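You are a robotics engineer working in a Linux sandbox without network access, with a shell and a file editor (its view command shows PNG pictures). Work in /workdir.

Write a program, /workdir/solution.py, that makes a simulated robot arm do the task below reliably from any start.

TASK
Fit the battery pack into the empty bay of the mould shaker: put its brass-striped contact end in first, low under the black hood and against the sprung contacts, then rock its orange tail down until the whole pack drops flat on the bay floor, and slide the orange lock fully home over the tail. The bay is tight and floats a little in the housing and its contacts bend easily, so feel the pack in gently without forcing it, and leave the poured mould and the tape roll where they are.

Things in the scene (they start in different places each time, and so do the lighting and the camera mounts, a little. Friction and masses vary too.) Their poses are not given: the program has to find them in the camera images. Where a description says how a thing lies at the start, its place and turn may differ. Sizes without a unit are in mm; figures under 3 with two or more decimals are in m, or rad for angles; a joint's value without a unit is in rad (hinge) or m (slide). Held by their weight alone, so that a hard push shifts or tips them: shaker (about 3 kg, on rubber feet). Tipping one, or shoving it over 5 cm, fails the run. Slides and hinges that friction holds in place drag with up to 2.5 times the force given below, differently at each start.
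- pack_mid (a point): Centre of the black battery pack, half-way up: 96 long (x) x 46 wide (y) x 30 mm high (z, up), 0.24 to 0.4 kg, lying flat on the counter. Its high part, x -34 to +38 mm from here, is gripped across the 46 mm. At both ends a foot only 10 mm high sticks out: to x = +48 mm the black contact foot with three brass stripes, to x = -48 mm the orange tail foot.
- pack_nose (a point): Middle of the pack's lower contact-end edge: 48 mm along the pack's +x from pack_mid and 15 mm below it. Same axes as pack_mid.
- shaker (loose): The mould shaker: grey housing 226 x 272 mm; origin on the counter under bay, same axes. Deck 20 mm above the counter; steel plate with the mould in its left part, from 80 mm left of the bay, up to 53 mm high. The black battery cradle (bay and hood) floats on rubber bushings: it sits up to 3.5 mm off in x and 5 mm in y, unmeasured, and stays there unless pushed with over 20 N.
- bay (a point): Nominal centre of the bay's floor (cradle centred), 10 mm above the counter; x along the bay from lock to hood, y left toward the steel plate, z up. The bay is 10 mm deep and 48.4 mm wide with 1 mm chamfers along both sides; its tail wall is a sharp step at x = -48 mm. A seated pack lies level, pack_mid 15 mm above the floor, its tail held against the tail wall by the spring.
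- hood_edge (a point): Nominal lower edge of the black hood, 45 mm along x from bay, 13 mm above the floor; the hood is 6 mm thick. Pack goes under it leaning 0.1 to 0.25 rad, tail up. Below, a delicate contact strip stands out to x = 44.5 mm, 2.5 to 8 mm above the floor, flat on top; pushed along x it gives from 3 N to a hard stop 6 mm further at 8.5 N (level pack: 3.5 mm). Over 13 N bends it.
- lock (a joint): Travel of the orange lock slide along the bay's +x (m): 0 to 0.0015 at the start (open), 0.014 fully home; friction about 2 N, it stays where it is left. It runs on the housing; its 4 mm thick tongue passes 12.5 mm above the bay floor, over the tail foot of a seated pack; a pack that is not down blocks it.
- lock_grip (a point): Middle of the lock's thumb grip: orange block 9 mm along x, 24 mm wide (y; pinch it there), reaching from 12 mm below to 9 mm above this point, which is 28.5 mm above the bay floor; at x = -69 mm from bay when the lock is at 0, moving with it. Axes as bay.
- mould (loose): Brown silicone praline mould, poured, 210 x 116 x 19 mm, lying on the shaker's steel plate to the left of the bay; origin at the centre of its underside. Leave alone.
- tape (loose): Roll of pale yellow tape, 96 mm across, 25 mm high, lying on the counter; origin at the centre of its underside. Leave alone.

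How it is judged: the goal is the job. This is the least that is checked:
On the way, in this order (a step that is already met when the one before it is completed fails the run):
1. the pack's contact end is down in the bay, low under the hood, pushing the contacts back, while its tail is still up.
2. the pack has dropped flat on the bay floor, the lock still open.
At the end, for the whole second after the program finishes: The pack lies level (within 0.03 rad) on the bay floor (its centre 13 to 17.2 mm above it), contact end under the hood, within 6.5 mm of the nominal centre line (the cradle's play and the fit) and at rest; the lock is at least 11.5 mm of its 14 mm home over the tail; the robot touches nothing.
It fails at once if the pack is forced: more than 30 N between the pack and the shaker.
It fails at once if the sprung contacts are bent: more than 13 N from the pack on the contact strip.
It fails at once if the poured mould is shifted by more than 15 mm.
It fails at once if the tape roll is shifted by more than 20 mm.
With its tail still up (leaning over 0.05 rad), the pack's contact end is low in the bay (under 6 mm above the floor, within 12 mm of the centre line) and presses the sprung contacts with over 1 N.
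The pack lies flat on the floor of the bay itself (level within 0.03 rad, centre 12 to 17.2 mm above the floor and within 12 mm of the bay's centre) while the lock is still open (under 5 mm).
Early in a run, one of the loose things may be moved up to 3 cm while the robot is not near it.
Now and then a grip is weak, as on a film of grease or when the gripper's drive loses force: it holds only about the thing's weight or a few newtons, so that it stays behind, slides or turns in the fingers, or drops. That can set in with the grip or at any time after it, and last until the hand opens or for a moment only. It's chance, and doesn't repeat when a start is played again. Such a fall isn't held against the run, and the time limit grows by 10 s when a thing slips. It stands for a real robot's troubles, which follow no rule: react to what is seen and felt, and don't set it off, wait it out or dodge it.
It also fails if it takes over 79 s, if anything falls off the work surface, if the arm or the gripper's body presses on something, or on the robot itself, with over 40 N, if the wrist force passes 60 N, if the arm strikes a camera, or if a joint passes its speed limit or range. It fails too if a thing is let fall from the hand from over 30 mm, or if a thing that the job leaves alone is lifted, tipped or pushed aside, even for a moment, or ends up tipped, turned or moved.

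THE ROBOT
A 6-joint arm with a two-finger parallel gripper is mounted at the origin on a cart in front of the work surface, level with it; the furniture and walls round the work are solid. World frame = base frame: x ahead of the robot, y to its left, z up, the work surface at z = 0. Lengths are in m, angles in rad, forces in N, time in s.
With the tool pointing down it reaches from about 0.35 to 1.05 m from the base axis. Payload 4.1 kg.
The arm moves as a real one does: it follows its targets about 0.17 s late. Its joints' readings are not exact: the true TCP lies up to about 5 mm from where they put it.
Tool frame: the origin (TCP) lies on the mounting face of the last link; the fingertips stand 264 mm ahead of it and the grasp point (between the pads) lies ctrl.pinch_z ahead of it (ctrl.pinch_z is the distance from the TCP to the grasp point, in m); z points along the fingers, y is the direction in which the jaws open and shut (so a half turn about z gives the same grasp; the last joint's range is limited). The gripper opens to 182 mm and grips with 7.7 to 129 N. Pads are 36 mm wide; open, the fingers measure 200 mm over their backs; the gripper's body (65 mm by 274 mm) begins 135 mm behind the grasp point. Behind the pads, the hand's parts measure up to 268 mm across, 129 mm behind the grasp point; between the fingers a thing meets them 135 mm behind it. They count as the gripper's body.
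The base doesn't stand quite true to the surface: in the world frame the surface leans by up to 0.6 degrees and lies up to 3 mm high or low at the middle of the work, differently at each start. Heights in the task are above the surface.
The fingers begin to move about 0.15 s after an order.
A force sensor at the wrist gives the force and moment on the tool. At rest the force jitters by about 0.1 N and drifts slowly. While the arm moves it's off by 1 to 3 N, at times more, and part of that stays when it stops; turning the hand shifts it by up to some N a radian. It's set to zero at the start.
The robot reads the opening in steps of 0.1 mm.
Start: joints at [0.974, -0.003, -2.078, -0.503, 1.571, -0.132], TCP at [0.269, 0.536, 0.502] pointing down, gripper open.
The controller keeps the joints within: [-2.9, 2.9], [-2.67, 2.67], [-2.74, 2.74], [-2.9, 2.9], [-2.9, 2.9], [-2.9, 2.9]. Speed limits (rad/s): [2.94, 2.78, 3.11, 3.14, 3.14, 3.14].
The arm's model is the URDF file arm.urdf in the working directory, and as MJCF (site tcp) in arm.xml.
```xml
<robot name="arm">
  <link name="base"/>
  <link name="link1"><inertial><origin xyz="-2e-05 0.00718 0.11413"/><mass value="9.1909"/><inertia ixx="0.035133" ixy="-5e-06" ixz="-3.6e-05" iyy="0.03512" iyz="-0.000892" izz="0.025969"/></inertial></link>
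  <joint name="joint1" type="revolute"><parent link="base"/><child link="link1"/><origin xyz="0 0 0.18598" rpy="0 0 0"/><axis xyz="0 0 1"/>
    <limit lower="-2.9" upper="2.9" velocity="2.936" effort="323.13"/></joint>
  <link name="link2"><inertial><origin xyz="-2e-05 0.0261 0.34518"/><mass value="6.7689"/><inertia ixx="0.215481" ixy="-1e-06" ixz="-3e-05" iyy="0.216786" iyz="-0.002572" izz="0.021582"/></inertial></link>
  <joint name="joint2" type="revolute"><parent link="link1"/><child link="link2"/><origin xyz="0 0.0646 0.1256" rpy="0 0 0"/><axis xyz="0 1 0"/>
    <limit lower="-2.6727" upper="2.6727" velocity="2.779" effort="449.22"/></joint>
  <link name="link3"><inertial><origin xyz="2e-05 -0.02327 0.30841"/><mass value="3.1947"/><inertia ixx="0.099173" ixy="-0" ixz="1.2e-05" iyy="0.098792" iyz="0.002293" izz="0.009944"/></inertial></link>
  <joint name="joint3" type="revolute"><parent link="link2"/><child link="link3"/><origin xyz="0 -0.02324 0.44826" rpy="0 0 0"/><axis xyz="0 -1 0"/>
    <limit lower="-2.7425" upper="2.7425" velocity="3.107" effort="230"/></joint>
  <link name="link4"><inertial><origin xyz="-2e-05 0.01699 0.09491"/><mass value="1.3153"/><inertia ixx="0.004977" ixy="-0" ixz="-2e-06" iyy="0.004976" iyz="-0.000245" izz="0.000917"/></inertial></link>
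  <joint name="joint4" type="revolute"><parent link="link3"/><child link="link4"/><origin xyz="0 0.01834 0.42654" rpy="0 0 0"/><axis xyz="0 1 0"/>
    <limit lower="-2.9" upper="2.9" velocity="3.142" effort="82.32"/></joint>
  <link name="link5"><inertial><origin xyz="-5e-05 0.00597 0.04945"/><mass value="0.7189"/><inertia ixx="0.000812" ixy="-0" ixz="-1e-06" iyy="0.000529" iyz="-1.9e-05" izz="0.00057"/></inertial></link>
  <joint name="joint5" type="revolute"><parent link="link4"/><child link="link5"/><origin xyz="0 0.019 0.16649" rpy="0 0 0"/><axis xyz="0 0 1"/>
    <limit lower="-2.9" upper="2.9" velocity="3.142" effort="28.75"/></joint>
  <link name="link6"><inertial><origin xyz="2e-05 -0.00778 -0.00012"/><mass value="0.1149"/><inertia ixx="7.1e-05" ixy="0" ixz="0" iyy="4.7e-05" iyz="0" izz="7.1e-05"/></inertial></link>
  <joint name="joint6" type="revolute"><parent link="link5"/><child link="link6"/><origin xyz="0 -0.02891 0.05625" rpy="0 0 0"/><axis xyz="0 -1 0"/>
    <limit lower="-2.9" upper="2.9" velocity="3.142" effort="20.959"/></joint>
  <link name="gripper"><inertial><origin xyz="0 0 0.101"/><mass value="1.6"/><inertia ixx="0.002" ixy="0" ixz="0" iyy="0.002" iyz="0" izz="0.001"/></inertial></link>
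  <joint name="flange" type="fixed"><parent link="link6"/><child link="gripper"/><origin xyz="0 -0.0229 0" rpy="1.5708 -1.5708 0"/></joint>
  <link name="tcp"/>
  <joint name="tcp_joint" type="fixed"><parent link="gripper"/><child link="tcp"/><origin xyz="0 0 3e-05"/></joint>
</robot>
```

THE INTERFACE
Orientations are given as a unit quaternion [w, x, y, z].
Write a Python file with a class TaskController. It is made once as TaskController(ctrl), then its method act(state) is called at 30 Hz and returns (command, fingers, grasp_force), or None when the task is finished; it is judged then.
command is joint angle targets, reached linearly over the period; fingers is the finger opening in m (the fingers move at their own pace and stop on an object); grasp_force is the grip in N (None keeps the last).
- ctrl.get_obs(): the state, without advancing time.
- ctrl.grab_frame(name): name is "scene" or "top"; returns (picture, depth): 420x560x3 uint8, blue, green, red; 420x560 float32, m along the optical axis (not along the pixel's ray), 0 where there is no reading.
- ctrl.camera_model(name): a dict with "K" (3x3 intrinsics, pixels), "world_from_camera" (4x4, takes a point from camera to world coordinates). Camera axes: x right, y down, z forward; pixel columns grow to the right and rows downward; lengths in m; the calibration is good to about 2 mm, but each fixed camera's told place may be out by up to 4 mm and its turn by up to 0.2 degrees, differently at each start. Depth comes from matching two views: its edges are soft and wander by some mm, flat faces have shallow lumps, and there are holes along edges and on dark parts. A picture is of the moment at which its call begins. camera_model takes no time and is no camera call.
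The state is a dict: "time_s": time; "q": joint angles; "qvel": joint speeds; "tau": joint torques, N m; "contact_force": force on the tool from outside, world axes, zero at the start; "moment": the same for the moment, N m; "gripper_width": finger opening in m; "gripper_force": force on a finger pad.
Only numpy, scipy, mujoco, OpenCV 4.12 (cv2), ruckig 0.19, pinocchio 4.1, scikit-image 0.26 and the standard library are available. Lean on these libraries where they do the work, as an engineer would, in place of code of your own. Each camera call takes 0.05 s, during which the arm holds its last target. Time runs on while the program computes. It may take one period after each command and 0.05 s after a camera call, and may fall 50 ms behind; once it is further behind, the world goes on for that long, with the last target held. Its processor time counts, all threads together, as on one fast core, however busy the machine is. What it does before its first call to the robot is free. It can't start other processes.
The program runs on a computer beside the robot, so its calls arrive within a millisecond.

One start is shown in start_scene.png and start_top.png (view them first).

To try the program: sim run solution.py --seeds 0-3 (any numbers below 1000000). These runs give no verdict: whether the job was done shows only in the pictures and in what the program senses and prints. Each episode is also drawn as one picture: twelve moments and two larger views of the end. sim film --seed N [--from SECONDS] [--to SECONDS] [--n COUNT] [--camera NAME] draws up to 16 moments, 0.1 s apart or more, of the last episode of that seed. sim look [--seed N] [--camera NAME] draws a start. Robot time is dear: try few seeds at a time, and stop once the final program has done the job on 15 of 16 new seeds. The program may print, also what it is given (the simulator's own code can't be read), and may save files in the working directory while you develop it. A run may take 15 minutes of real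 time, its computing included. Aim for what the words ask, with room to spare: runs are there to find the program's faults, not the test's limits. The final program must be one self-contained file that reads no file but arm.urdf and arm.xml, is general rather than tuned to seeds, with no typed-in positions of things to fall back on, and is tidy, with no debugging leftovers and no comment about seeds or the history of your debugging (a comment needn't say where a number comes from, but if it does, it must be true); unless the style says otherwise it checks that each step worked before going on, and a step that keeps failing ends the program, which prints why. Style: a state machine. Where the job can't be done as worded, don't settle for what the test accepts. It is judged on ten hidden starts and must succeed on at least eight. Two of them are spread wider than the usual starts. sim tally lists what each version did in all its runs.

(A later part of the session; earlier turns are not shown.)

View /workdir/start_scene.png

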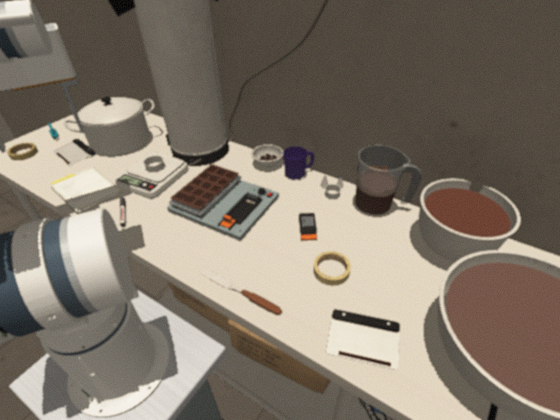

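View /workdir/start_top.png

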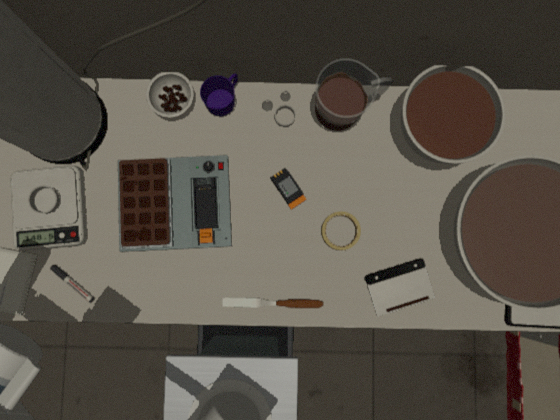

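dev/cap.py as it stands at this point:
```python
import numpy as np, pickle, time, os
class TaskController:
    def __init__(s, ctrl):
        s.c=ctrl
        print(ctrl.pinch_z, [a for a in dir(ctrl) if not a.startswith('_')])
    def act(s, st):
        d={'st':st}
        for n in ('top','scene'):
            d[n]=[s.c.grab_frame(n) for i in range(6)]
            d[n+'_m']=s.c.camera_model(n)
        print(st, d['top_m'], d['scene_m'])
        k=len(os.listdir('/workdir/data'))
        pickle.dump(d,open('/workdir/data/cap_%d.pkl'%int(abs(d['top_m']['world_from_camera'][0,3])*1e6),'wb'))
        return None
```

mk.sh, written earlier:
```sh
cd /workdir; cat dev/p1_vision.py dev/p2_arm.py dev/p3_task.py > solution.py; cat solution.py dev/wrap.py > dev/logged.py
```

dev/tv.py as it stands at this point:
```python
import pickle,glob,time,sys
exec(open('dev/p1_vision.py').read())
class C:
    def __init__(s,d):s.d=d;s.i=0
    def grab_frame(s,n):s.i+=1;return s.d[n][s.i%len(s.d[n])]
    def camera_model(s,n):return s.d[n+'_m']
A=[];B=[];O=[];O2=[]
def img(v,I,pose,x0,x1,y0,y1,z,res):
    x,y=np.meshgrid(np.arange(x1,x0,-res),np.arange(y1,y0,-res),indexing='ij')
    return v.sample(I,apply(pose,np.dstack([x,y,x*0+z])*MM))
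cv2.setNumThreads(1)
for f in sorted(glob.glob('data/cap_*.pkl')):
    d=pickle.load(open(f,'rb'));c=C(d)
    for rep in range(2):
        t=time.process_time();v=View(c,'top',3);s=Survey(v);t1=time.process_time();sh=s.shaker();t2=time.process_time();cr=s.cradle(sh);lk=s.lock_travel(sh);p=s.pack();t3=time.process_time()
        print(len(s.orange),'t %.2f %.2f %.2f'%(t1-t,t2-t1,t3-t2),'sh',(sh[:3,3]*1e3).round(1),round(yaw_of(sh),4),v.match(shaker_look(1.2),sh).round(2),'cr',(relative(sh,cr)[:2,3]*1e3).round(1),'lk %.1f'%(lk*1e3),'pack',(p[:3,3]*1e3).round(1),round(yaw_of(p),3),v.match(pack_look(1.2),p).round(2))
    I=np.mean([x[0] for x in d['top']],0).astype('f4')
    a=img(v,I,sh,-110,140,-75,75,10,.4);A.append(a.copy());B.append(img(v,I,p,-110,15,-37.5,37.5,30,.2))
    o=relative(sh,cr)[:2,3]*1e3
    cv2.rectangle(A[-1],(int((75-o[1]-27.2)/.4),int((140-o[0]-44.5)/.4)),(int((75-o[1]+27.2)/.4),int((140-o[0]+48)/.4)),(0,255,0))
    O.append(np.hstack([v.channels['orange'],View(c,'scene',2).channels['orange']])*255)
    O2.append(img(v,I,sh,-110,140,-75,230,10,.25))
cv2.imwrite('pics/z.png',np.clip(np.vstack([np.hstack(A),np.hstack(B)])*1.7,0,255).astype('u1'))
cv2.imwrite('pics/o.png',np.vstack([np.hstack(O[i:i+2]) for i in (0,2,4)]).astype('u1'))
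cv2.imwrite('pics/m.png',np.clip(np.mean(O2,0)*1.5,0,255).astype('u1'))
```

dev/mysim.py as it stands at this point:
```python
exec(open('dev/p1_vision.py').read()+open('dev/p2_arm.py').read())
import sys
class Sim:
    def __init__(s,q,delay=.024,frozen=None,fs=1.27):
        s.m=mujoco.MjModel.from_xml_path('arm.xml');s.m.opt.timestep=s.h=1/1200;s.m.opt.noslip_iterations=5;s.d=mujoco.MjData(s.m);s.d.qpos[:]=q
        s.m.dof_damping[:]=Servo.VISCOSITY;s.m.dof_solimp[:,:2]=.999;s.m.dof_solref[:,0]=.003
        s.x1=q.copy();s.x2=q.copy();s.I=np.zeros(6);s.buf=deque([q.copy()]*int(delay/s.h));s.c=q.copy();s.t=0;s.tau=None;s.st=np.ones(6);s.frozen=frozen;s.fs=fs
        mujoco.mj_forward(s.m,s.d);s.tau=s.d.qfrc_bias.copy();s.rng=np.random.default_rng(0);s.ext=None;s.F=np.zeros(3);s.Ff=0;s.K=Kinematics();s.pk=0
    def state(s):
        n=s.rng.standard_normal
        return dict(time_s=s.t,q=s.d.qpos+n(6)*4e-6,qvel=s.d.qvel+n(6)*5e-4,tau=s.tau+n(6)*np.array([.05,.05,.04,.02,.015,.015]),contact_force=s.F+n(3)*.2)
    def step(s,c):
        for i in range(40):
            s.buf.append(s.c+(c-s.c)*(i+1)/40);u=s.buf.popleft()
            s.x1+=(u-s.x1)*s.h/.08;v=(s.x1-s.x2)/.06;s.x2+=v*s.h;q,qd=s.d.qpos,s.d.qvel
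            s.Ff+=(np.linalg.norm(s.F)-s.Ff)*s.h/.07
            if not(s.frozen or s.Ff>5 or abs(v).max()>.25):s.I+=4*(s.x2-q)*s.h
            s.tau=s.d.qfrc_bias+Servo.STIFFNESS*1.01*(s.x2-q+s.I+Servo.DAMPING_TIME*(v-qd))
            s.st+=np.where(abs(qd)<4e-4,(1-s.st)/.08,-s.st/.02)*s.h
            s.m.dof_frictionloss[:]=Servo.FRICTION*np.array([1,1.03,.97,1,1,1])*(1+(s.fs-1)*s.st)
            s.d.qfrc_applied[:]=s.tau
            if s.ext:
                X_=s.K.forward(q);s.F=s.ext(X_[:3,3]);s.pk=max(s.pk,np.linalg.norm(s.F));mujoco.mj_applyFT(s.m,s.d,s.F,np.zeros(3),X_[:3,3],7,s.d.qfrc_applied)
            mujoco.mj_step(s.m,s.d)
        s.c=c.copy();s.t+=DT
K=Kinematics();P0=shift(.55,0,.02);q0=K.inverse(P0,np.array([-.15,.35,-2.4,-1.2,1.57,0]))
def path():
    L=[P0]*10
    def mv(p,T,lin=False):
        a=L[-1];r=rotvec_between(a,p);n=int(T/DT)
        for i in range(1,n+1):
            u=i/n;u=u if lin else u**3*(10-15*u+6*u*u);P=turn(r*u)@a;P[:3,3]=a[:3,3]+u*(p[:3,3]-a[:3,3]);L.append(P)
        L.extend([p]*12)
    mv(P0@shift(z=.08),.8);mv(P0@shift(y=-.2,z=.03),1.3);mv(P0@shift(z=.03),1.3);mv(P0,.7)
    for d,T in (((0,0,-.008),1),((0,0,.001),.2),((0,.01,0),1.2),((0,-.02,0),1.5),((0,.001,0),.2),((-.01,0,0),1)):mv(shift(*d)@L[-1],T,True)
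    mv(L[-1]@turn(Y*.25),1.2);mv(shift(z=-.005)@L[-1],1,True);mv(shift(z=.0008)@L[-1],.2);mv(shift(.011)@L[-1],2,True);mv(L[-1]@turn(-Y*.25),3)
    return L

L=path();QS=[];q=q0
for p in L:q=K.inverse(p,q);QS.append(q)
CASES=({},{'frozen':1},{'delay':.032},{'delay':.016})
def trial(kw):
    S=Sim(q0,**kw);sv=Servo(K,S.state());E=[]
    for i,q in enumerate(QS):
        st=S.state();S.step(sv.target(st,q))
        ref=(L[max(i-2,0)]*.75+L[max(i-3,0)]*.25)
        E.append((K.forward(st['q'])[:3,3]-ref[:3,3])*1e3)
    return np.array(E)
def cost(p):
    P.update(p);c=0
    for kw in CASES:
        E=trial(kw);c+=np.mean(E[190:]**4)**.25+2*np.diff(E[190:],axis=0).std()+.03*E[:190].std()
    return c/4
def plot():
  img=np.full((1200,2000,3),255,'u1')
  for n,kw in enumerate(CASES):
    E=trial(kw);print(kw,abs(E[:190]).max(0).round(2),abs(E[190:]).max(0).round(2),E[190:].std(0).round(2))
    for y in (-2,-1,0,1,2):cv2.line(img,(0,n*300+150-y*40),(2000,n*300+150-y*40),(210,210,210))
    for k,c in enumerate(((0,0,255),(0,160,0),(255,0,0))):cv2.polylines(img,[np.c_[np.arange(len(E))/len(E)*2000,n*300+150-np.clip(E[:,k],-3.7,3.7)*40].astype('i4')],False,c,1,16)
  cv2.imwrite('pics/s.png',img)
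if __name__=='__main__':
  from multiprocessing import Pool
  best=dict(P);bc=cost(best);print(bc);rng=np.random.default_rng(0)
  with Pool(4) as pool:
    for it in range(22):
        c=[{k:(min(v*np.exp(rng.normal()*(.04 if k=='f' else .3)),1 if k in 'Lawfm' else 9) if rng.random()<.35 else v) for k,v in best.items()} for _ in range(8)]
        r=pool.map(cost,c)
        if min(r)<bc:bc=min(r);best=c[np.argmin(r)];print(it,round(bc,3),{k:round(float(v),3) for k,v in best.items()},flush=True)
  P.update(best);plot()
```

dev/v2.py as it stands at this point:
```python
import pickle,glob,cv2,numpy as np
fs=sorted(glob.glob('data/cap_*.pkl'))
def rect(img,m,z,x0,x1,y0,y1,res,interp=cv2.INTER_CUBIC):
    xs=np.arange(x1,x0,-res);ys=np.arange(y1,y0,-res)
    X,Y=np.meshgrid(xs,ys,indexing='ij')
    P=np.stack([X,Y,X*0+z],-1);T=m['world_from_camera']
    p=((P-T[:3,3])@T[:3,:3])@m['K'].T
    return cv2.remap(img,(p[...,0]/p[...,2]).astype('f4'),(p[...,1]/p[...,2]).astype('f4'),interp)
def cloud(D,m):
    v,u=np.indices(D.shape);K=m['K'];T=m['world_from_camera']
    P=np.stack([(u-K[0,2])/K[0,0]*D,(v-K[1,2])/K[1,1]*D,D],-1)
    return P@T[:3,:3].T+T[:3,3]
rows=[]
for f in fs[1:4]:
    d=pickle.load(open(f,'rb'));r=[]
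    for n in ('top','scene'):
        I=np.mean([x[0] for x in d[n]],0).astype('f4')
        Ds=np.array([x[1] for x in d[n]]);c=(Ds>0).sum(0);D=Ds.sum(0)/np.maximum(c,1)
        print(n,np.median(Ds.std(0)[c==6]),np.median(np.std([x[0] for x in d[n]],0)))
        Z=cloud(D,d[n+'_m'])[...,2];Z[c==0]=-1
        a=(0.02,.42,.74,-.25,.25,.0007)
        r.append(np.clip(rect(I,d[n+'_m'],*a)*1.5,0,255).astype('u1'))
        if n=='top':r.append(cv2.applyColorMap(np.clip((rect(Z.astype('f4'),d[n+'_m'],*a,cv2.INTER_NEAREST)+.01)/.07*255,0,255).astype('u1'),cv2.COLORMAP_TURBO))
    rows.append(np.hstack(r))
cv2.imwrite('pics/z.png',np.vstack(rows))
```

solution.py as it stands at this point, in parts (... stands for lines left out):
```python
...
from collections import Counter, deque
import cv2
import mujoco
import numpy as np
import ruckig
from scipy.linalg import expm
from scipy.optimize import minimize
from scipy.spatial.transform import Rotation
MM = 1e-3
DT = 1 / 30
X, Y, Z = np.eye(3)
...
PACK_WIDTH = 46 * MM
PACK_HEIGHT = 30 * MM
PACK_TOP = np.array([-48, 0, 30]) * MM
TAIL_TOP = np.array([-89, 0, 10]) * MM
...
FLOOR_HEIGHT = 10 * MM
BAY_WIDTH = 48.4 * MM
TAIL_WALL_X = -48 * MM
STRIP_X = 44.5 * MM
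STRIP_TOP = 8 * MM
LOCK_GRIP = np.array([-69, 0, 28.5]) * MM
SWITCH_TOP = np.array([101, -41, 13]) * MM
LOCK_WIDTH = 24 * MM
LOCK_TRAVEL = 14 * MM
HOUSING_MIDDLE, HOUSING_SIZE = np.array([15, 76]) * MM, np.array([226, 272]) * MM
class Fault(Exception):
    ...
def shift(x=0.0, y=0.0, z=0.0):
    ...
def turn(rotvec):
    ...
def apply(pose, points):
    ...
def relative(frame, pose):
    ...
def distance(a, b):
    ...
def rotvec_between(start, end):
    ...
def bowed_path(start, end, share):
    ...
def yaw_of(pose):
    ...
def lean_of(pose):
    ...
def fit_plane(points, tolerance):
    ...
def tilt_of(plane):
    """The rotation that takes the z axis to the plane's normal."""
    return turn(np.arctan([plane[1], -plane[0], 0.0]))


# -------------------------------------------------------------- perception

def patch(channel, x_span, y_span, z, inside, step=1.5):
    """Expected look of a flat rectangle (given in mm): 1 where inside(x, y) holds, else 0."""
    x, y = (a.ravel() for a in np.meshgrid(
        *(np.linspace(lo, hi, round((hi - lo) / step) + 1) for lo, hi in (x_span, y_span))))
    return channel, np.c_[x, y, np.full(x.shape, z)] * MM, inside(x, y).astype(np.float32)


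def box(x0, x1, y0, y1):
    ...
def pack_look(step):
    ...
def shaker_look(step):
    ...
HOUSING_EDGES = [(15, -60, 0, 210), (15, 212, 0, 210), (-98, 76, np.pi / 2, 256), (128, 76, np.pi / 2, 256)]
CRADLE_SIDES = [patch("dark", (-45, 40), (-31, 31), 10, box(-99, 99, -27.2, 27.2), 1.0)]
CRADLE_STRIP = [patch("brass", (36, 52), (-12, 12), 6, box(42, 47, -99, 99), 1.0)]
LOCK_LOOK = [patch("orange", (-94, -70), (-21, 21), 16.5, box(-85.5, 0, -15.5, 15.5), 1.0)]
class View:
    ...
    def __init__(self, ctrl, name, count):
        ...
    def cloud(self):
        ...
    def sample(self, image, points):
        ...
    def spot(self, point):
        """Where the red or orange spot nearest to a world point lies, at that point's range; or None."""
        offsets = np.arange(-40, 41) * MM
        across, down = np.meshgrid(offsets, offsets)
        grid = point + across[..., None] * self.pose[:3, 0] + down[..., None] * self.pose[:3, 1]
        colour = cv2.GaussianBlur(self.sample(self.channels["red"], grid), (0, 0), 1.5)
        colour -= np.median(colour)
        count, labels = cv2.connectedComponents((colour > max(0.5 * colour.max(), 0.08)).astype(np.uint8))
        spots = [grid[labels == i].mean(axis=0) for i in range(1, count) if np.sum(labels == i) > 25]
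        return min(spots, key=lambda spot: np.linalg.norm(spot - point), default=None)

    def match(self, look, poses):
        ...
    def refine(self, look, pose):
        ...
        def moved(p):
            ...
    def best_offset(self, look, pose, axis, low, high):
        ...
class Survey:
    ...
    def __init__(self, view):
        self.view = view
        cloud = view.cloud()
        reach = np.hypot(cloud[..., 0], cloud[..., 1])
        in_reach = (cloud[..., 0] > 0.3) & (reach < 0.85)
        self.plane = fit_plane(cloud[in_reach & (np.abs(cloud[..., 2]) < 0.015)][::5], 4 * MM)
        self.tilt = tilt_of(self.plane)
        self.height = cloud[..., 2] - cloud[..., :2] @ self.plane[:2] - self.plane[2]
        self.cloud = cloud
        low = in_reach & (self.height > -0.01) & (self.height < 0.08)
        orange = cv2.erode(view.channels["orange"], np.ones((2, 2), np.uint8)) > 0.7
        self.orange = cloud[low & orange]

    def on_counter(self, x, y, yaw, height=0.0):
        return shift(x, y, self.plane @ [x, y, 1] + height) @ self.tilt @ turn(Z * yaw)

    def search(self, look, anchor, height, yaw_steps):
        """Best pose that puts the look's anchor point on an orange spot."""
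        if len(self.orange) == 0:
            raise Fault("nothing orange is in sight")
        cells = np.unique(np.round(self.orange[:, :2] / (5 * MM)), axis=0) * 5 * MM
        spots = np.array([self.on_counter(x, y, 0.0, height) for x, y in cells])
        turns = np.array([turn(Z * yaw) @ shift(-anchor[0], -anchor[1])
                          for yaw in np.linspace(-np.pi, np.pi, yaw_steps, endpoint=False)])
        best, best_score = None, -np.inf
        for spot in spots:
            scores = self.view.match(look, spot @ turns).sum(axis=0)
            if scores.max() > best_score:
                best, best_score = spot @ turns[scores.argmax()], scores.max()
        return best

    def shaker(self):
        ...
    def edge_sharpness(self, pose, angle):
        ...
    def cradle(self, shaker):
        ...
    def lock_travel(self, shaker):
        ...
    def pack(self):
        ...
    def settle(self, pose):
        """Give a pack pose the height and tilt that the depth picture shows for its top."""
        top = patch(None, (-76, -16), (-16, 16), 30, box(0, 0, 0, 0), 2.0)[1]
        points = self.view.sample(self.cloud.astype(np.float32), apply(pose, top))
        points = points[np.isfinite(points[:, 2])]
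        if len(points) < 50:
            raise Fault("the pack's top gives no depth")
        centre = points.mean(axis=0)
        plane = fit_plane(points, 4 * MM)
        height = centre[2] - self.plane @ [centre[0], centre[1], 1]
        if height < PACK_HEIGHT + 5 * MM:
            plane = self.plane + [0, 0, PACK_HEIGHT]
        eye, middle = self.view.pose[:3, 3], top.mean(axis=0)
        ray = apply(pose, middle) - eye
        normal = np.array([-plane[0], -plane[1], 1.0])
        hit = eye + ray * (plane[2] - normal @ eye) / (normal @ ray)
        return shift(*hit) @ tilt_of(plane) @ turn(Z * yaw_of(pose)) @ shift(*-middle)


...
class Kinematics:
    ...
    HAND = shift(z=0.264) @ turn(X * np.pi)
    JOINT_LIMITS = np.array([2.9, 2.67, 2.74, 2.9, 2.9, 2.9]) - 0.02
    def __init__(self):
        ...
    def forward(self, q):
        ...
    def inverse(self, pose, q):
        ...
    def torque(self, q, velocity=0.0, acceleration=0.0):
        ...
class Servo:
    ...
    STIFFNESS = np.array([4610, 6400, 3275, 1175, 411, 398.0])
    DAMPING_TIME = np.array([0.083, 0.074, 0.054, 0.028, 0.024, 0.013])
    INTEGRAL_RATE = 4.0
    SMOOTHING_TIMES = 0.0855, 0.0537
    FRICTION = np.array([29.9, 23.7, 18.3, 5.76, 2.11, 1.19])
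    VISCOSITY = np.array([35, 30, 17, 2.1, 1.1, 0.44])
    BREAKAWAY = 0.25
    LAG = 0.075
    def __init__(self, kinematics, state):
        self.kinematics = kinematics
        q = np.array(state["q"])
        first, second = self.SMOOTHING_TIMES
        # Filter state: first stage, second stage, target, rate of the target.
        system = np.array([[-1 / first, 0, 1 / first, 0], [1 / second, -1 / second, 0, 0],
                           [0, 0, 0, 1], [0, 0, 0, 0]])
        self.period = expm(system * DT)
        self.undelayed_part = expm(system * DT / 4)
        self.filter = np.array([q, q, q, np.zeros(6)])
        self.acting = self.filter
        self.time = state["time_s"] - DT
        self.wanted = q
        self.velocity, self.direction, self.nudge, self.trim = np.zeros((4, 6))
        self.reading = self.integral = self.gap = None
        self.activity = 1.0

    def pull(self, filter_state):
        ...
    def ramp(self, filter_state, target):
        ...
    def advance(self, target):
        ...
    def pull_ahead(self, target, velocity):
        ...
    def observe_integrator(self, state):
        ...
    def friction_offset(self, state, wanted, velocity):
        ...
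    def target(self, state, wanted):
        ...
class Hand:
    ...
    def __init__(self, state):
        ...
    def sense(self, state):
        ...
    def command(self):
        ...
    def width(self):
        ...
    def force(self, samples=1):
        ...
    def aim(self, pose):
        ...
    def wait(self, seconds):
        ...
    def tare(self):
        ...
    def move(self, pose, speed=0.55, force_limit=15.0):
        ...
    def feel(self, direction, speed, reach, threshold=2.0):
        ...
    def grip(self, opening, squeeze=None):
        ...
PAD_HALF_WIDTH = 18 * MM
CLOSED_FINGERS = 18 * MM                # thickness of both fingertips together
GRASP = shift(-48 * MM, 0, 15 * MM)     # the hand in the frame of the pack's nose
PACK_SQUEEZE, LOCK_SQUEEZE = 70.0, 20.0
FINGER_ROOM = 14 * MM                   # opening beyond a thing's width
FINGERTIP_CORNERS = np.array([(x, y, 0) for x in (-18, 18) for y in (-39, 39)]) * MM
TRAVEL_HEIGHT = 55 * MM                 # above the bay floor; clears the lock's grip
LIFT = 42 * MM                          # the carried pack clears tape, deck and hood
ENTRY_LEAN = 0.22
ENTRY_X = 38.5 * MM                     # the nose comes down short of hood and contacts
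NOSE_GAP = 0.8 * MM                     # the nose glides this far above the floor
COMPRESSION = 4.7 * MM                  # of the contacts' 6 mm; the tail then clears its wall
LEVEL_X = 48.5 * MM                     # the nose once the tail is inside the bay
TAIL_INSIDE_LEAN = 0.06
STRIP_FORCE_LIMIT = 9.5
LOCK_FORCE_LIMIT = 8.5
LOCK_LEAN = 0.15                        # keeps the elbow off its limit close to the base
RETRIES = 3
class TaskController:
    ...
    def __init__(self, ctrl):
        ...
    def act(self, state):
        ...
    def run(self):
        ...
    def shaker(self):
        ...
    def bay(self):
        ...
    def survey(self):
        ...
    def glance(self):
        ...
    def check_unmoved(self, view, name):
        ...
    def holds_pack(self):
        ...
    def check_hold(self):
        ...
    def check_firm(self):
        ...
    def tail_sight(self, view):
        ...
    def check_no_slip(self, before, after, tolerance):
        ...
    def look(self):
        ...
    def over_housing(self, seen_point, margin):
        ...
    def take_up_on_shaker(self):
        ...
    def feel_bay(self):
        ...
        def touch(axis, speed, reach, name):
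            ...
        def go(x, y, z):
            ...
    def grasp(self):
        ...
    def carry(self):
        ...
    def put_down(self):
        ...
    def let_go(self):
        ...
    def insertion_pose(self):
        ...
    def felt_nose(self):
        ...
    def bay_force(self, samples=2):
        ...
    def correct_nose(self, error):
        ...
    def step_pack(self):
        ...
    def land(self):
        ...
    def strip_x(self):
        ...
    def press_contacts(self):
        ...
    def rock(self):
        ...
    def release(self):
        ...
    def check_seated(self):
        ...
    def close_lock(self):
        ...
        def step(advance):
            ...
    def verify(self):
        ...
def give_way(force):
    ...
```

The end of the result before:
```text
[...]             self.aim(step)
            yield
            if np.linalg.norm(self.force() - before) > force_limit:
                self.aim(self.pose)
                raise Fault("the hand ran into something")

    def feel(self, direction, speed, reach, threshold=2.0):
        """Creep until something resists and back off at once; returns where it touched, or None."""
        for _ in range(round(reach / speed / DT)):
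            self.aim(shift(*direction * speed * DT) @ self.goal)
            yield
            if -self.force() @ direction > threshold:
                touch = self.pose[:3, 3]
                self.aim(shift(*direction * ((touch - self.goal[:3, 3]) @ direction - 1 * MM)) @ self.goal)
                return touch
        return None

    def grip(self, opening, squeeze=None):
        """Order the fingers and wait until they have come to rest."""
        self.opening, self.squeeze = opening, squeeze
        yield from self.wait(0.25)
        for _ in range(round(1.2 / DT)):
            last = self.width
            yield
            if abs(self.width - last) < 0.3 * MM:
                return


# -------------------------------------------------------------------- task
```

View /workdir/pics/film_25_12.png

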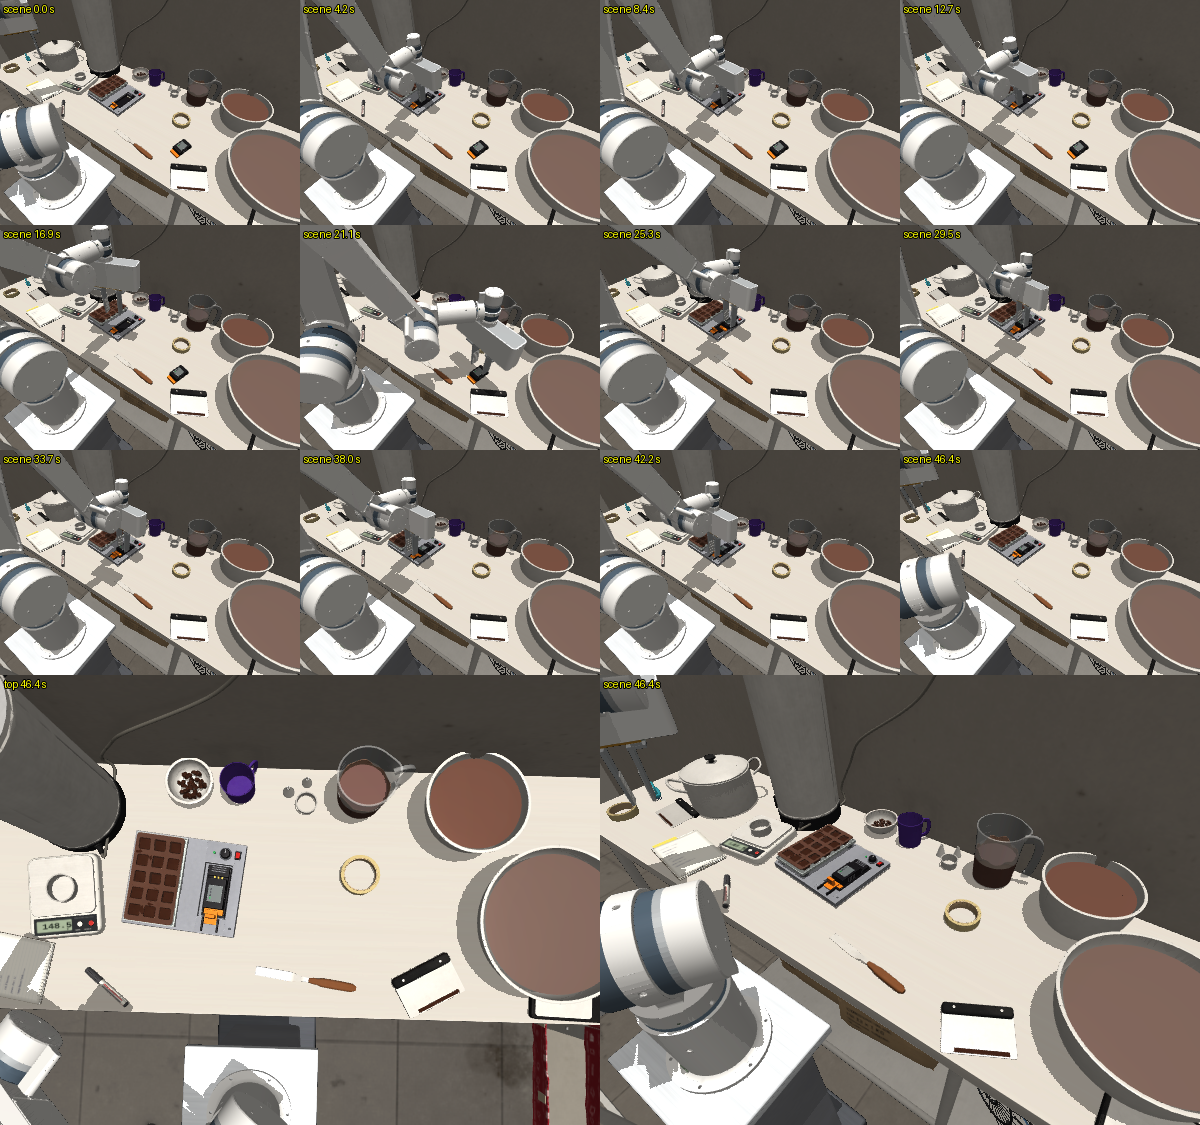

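```bash
cd /workdir; python - <<'E'
exec(open('dev/ed.py').read())
V='dev/p1_vision.py'
between(V,'def patch(','def box(','''def grid(x_span, y_span, z, step):
    """Points that cover a level rectangle; all in mm."""
    x, y = np.meshgrid(*(np.linspace(lo, hi, round((hi - lo) / step) + 1) for lo, hi in (x_span, y_span)))
    return np.c_[x.ravel(), y.ravel(), np.full(x.size, z)]


def patch(channel, x_span, y_span, z, inside, step):
    """Expected look of a rectangle (in mm) in a colour channel: 1 where inside(x, y) holds, else 0."""
    points = grid(x_span, y_span, z, step)
    return channel, points * MM, inside(points[:, 0], points[:, 1]).astype(np.float32)


''')
sub(V,[('patch(None, (-76, -16), (-16, 16), 30, box(0, 0, 0, 0), 2.0)[1]','grid((-76, -16), (-16, 16), 30, 2.0) * MM'),
('grid = point + across','window = point + across'),('self.channels["red"], grid)','self.channels["red"], window)'),('[grid[labels','[window[labels'),
('''        self.height = cloud''','''        height = cloud'''),('(self.height > -0.01) & (self.height < 0.08)','(height > -0.01) & (height < 0.08)'),
('''    def on_counter(self, x, y, yaw, height=0.0):
        return shift(x, y, self.plane @ [x, y, 1] + height) @ self.tilt @ turn(Z * yaw)''','''    def on_counter(self, x, y, height):
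        return shift(x, y, self.plane @ [x, y, 1] + height) @ self.tilt'''),('on_counter(x, y, 0.0, height)','on_counter(x, y, height)'),
])
sub('dev/p2_arm.py',[('''        self.acting = self.filter
''','''        self.acting = self.filter       # the filter's state as it reaches the motors, 3/4 period late
''')])
E
sh dev/mk.sh; python dev/tv.py | head -2;  sim run solution.py --seeds 100-103
```

```text
193 t 0.04 0.09 0.09 sh [545.4  21.1   5.1] -0.0711 [0.86 0.92 0.96] cr [ 2.4 -4. ] lk 0.4 pack [ 583.1 -130.7   -6.3] 0.02 [0.89 0.89]
192 t 0.03 0.08 0.08 sh [545.3  21.2   4.9] -0.071 [0.86 0.92 0.96] cr [ 2.8 -4.2] lk 0.4 pack [ 583.1 -130.8   -6.4] 0.016 [0.89 0.89]
seed 100: ran (2.63 s, 0.33 s of it while the program computed)
  peaks (forces smoothed over 0.04 s; joint_speed as a share of its limit): {'wrist_N': 0.02, 'joint_speed': 0.0}
  printed:
    0.0 s, look: the pack is not in sight, face up
    0.0 s, look: the pack is not in sight, face up
    0.0 s, look: the pack is not in sight, face up
    0.0 s, look: the pack is not in sight, face up
    Giving up: look failed 4 times.
seed 101: ran (45.67 s, 0.58 s of it while the program computed)
  peaks (forces smoothed over 0.04 s; joint_speed as a share of its limit): {'wrist_N': 13.26, 'joint_speed': 0.43}
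  printed:
    15.4 s, grasp: the pack has moved
    The pack is seated and the lock is home.
seed 102: ran (48.44 s, 0.56 s of it while the program computed)
  peaks (forces smoothed over 0.04 s; joint_speed as a share of its limit): {'wrist_N': 15.43, 'joint_speed': 0.59}
  printed:
    15.3 s, grasp: the pack has moved
    The pack is seated and the lock is home.
seed 103: ran (45.24 s, 0.53 s of it while the program computed)
  peaks (forces smoothed over 0.04 s; joint_speed as a share of its limit): {'wrist_N': 13.46, 'joint_speed': 0.57}
  printed:
    14.2 s, grasp: the pack has moved
    The pack is seated and the lock is home.
seed 101 drawn, picture: /workdir/pics/film_29_101.png
seed 102 drawn, picture: /workdir/pics/film_29_102.png
seed 103 drawn, picture: /workdir/pics/film_29_103.png
4 run
```

```bash
cd /workdir; sim run dev/cap.py --seeds 100 | head -1; f=$(ls -t data/cap_* | head -1); cat > dev/one.py <<'E'
import pickle,sys
exec(open('solution.py').read())
class C:
    def __init__(s,d):s.d=d;s.i=0
    def grab_frame(s,n):s.i+=1;return s.d[n][s.i%len(s.d[n])]
    def camera_model(s,n):return s.d[n+'_m']
d=pickle.load(open(sys.argv[1],'rb'));v=View(C(d),'top',3);s=Survey(v)
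p=s.search(pack_look(5),TAIL_TOP,.005,48);print(p[:3,3],yaw_of(p),v.match(pack_look(5),p),len(s.orange))
I=d['top'][0][0];o=np.dstack([v.channels['orange']*255]*3).astype('u1');D=cv2.applyColorMap(np.clip((np.nan_to_num(s.cloud[...,2],nan=-1)+.01)/.07*255,0,255).astype('u1'),cv2.COLORMAP_TURBO)
cv2.imwrite('pics/z.png',np.hstack([cv2.resize(x[110:330,140:420],None,fx=2.5,fy=2.5,interpolation=0) for x in(I,o,D)]))
E
python dev/one.py $f; echo $f
```

View /workdir/pics/z.png

```text
seed 100: ran (1.9 s)
[0.4966158  0.20323825 0.00405688] 1.439907623005136 [0.5140616  0.47560722] 24
data/cap_378116.pkl
```

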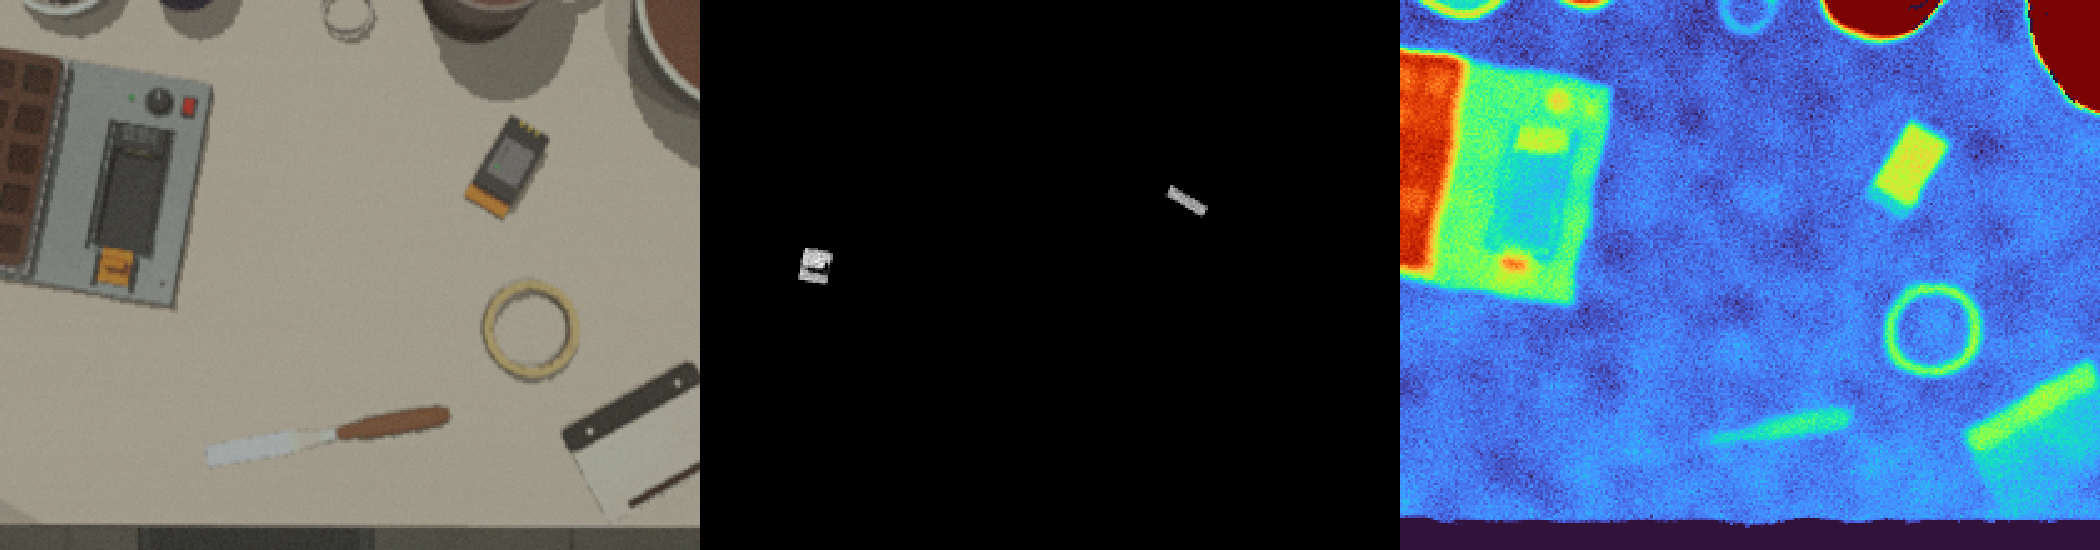

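```bash
cd /workdir; mkdir -p looks; for s in 100 $(seq 200 238); do p=$(sim look --seed $s --camera top | sed 's/picture: //'); cp $p looks/t$s.png; done; cat > dev/lk.py <<'E'
import cv2,glob,numpy as np
T=[]
for f in sorted(glob.glob('looks/t*')):
    I=cv2.imread(f);T.append(cv2.resize(I[100:320,120:420],None,fx=.9,fy=.9))
    J=cv2.blur(I.astype('f4'),(3,3));b,g,r=cv2.split(J);w=(r-b)/(r+b+40);k=np.argsort((np.minimum(r-b,2.5*(g-b))/(r+b+40)).ravel())[-30:]
    print(f,np.percentile(J.min(2),.5).round(),J.reshape(-1,3)[k].mean(0).round(),w.ravel()[k].mean().round(2),np.median(I[250:300,150:400].reshape(-1,3),0))
cv2.imwrite('pics/z.png',np.vstack([np.hstack(T[i:i+8]) for i in range(0,40,8)]))
E
python dev/lk.py
```

View /workdir/pics/z.png

```text
looks/t100.png 27.0 [ 47. 109. 160.] 0.46 [139. 155. 161.]
looks/t200.png 8.0 [ 12.  86. 128.] 0.65 [125. 138. 134.]
looks/t201.png 7.0 [ 19.  94. 130.] 0.59 [130. 137. 134.]
looks/t202.png 10.0 [ 13.  83. 151.] 0.68 [128. 141. 141.]
looks/t203.png 10.0 [  4.  86. 167.] 0.77 [125. 140. 146.]
looks/t204.png 12.0 [  4.  99. 172.] 0.78 [142. 153. 153.]
looks/t205.png 11.0 [  6.  75. 146.] 0.73 [124. 135. 138.]
looks/t206.png 29.0 [ 34.  88. 161.] 0.54 [135. 149. 154.]
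looks/t207.png 9.0 [  8.  88. 154.] 0.72 [130. 142. 144.]
looks/t208.png 13.0 [ 20.  96. 160.] 0.64 [136. 149. 152.]
looks/t209.png 14.0 [ 28.  79. 140.] 0.54 [121. 131. 133.]
looks/t210.png 8.0 [ 22.  96. 141.] 0.58 [120. 135. 142.]
looks/t211.png 14.0 [  5.  94. 177.] 0.77 [143. 151. 154.]
looks/t212.png 17.0 [ 34.  88. 153.] 0.52 [122. 135. 139.]
looks/t213.png 20.0 [ 39.  97. 137.] 0.46 [124. 136. 140.]
looks/t214.png 26.0 [ 49. 102. 144.] 0.41 [135. 148. 153.]
looks/t215.png 11.0 [ 19.  89. 162.] 0.65 [131. 146. 153.]
looks/t216.png 9.0 [  8.  89. 148.] 0.71 [128. 139. 143.]
looks/t217.png 11.0 [ 20.  95. 159.] 0.63 [131. 143. 147.]
looks/t218.png 9.0 [  4.  84. 144.] 0.75 [131. 141. 143.]
looks/t219.png 17.0 [ 33.  94. 136.] 0.49 [132. 142. 138.]
looks/t220.png 24.0 [ 40. 110. 185.] 0.55 [137. 154. 160.]
looks/t221.png 10.0 [ 34.  85. 145.] 0.5 [124. 134. 136.]
looks/t222.png 17.0 [ 42.  98. 142.] 0.45 [120. 131. 134.]
looks/t223.png 15.0 [  8.  90. 167.] 0.74 [141. 154. 156.]
looks/t224.png 28.0 [ 36.  96. 164.] 0.53 [125. 142. 149.]
looks/t225.png 8.0 [ 22.  89. 138.] 0.58 [122. 136. 140.]
looks/t226.png 14.0 [ 30.  93. 144.] 0.53 [121. 142. 150.]
looks/t227.png 27.0 [ 32.  94. 164.] 0.56 [128. 140. 143.]
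looks/t228.png 17.0 [ 31.  92. 158.] 0.55 [128. 142. 146.]
looks/t229.png 18.0 [ 22.  93. 167.] 0.64 [133. 152. 159.]
looks/t230.png 10.0 [ 19.  89. 144.] 0.62 [130. 144. 148.]
looks/t231.png 32.0 [ 37. 103. 174.] 0.55 [142. 153. 156.]
looks/t232.png 10.0 [ 19.  93. 145.] 0.61 [138. 151. 149.]
looks/t233.png 10.0 [  4.  76. 144.] 0.75 [126. 141. 144.]
looks/t234.png 13.0 [  7.  92. 173.] 0.75 [136. 145. 147.]
looks/t235.png 20.0 [ 30.  87. 153.] 0.55 [122. 138. 143.]
looks/t236.png 10.0 [ 28.  97. 150.] 0.56 [142. 155. 156.]
looks/t237.png 14.0 [  9.  99. 176.] 0.74 [137. 148. 151.]
looks/t238.png 11.0 [ 11.  90. 160.] 0.71 [123. 133. 134.]
```

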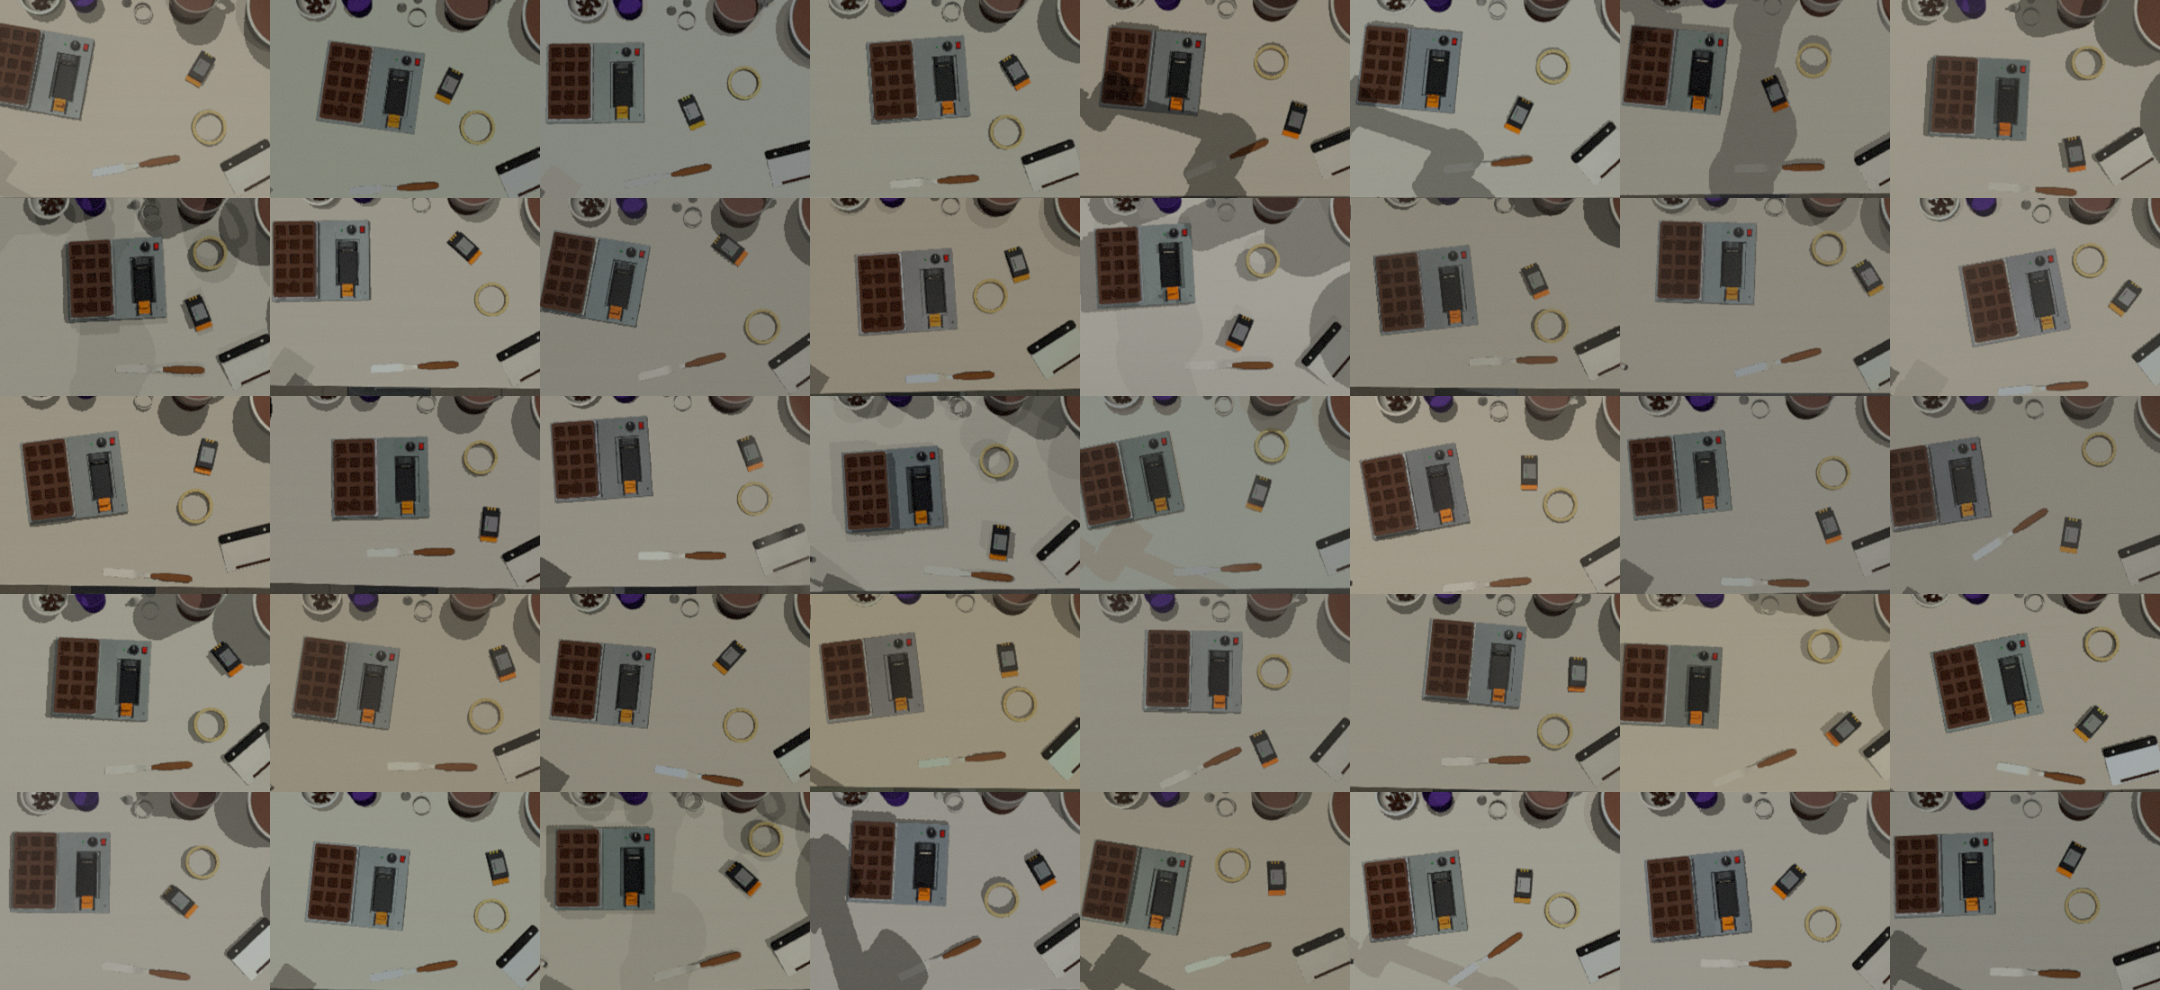

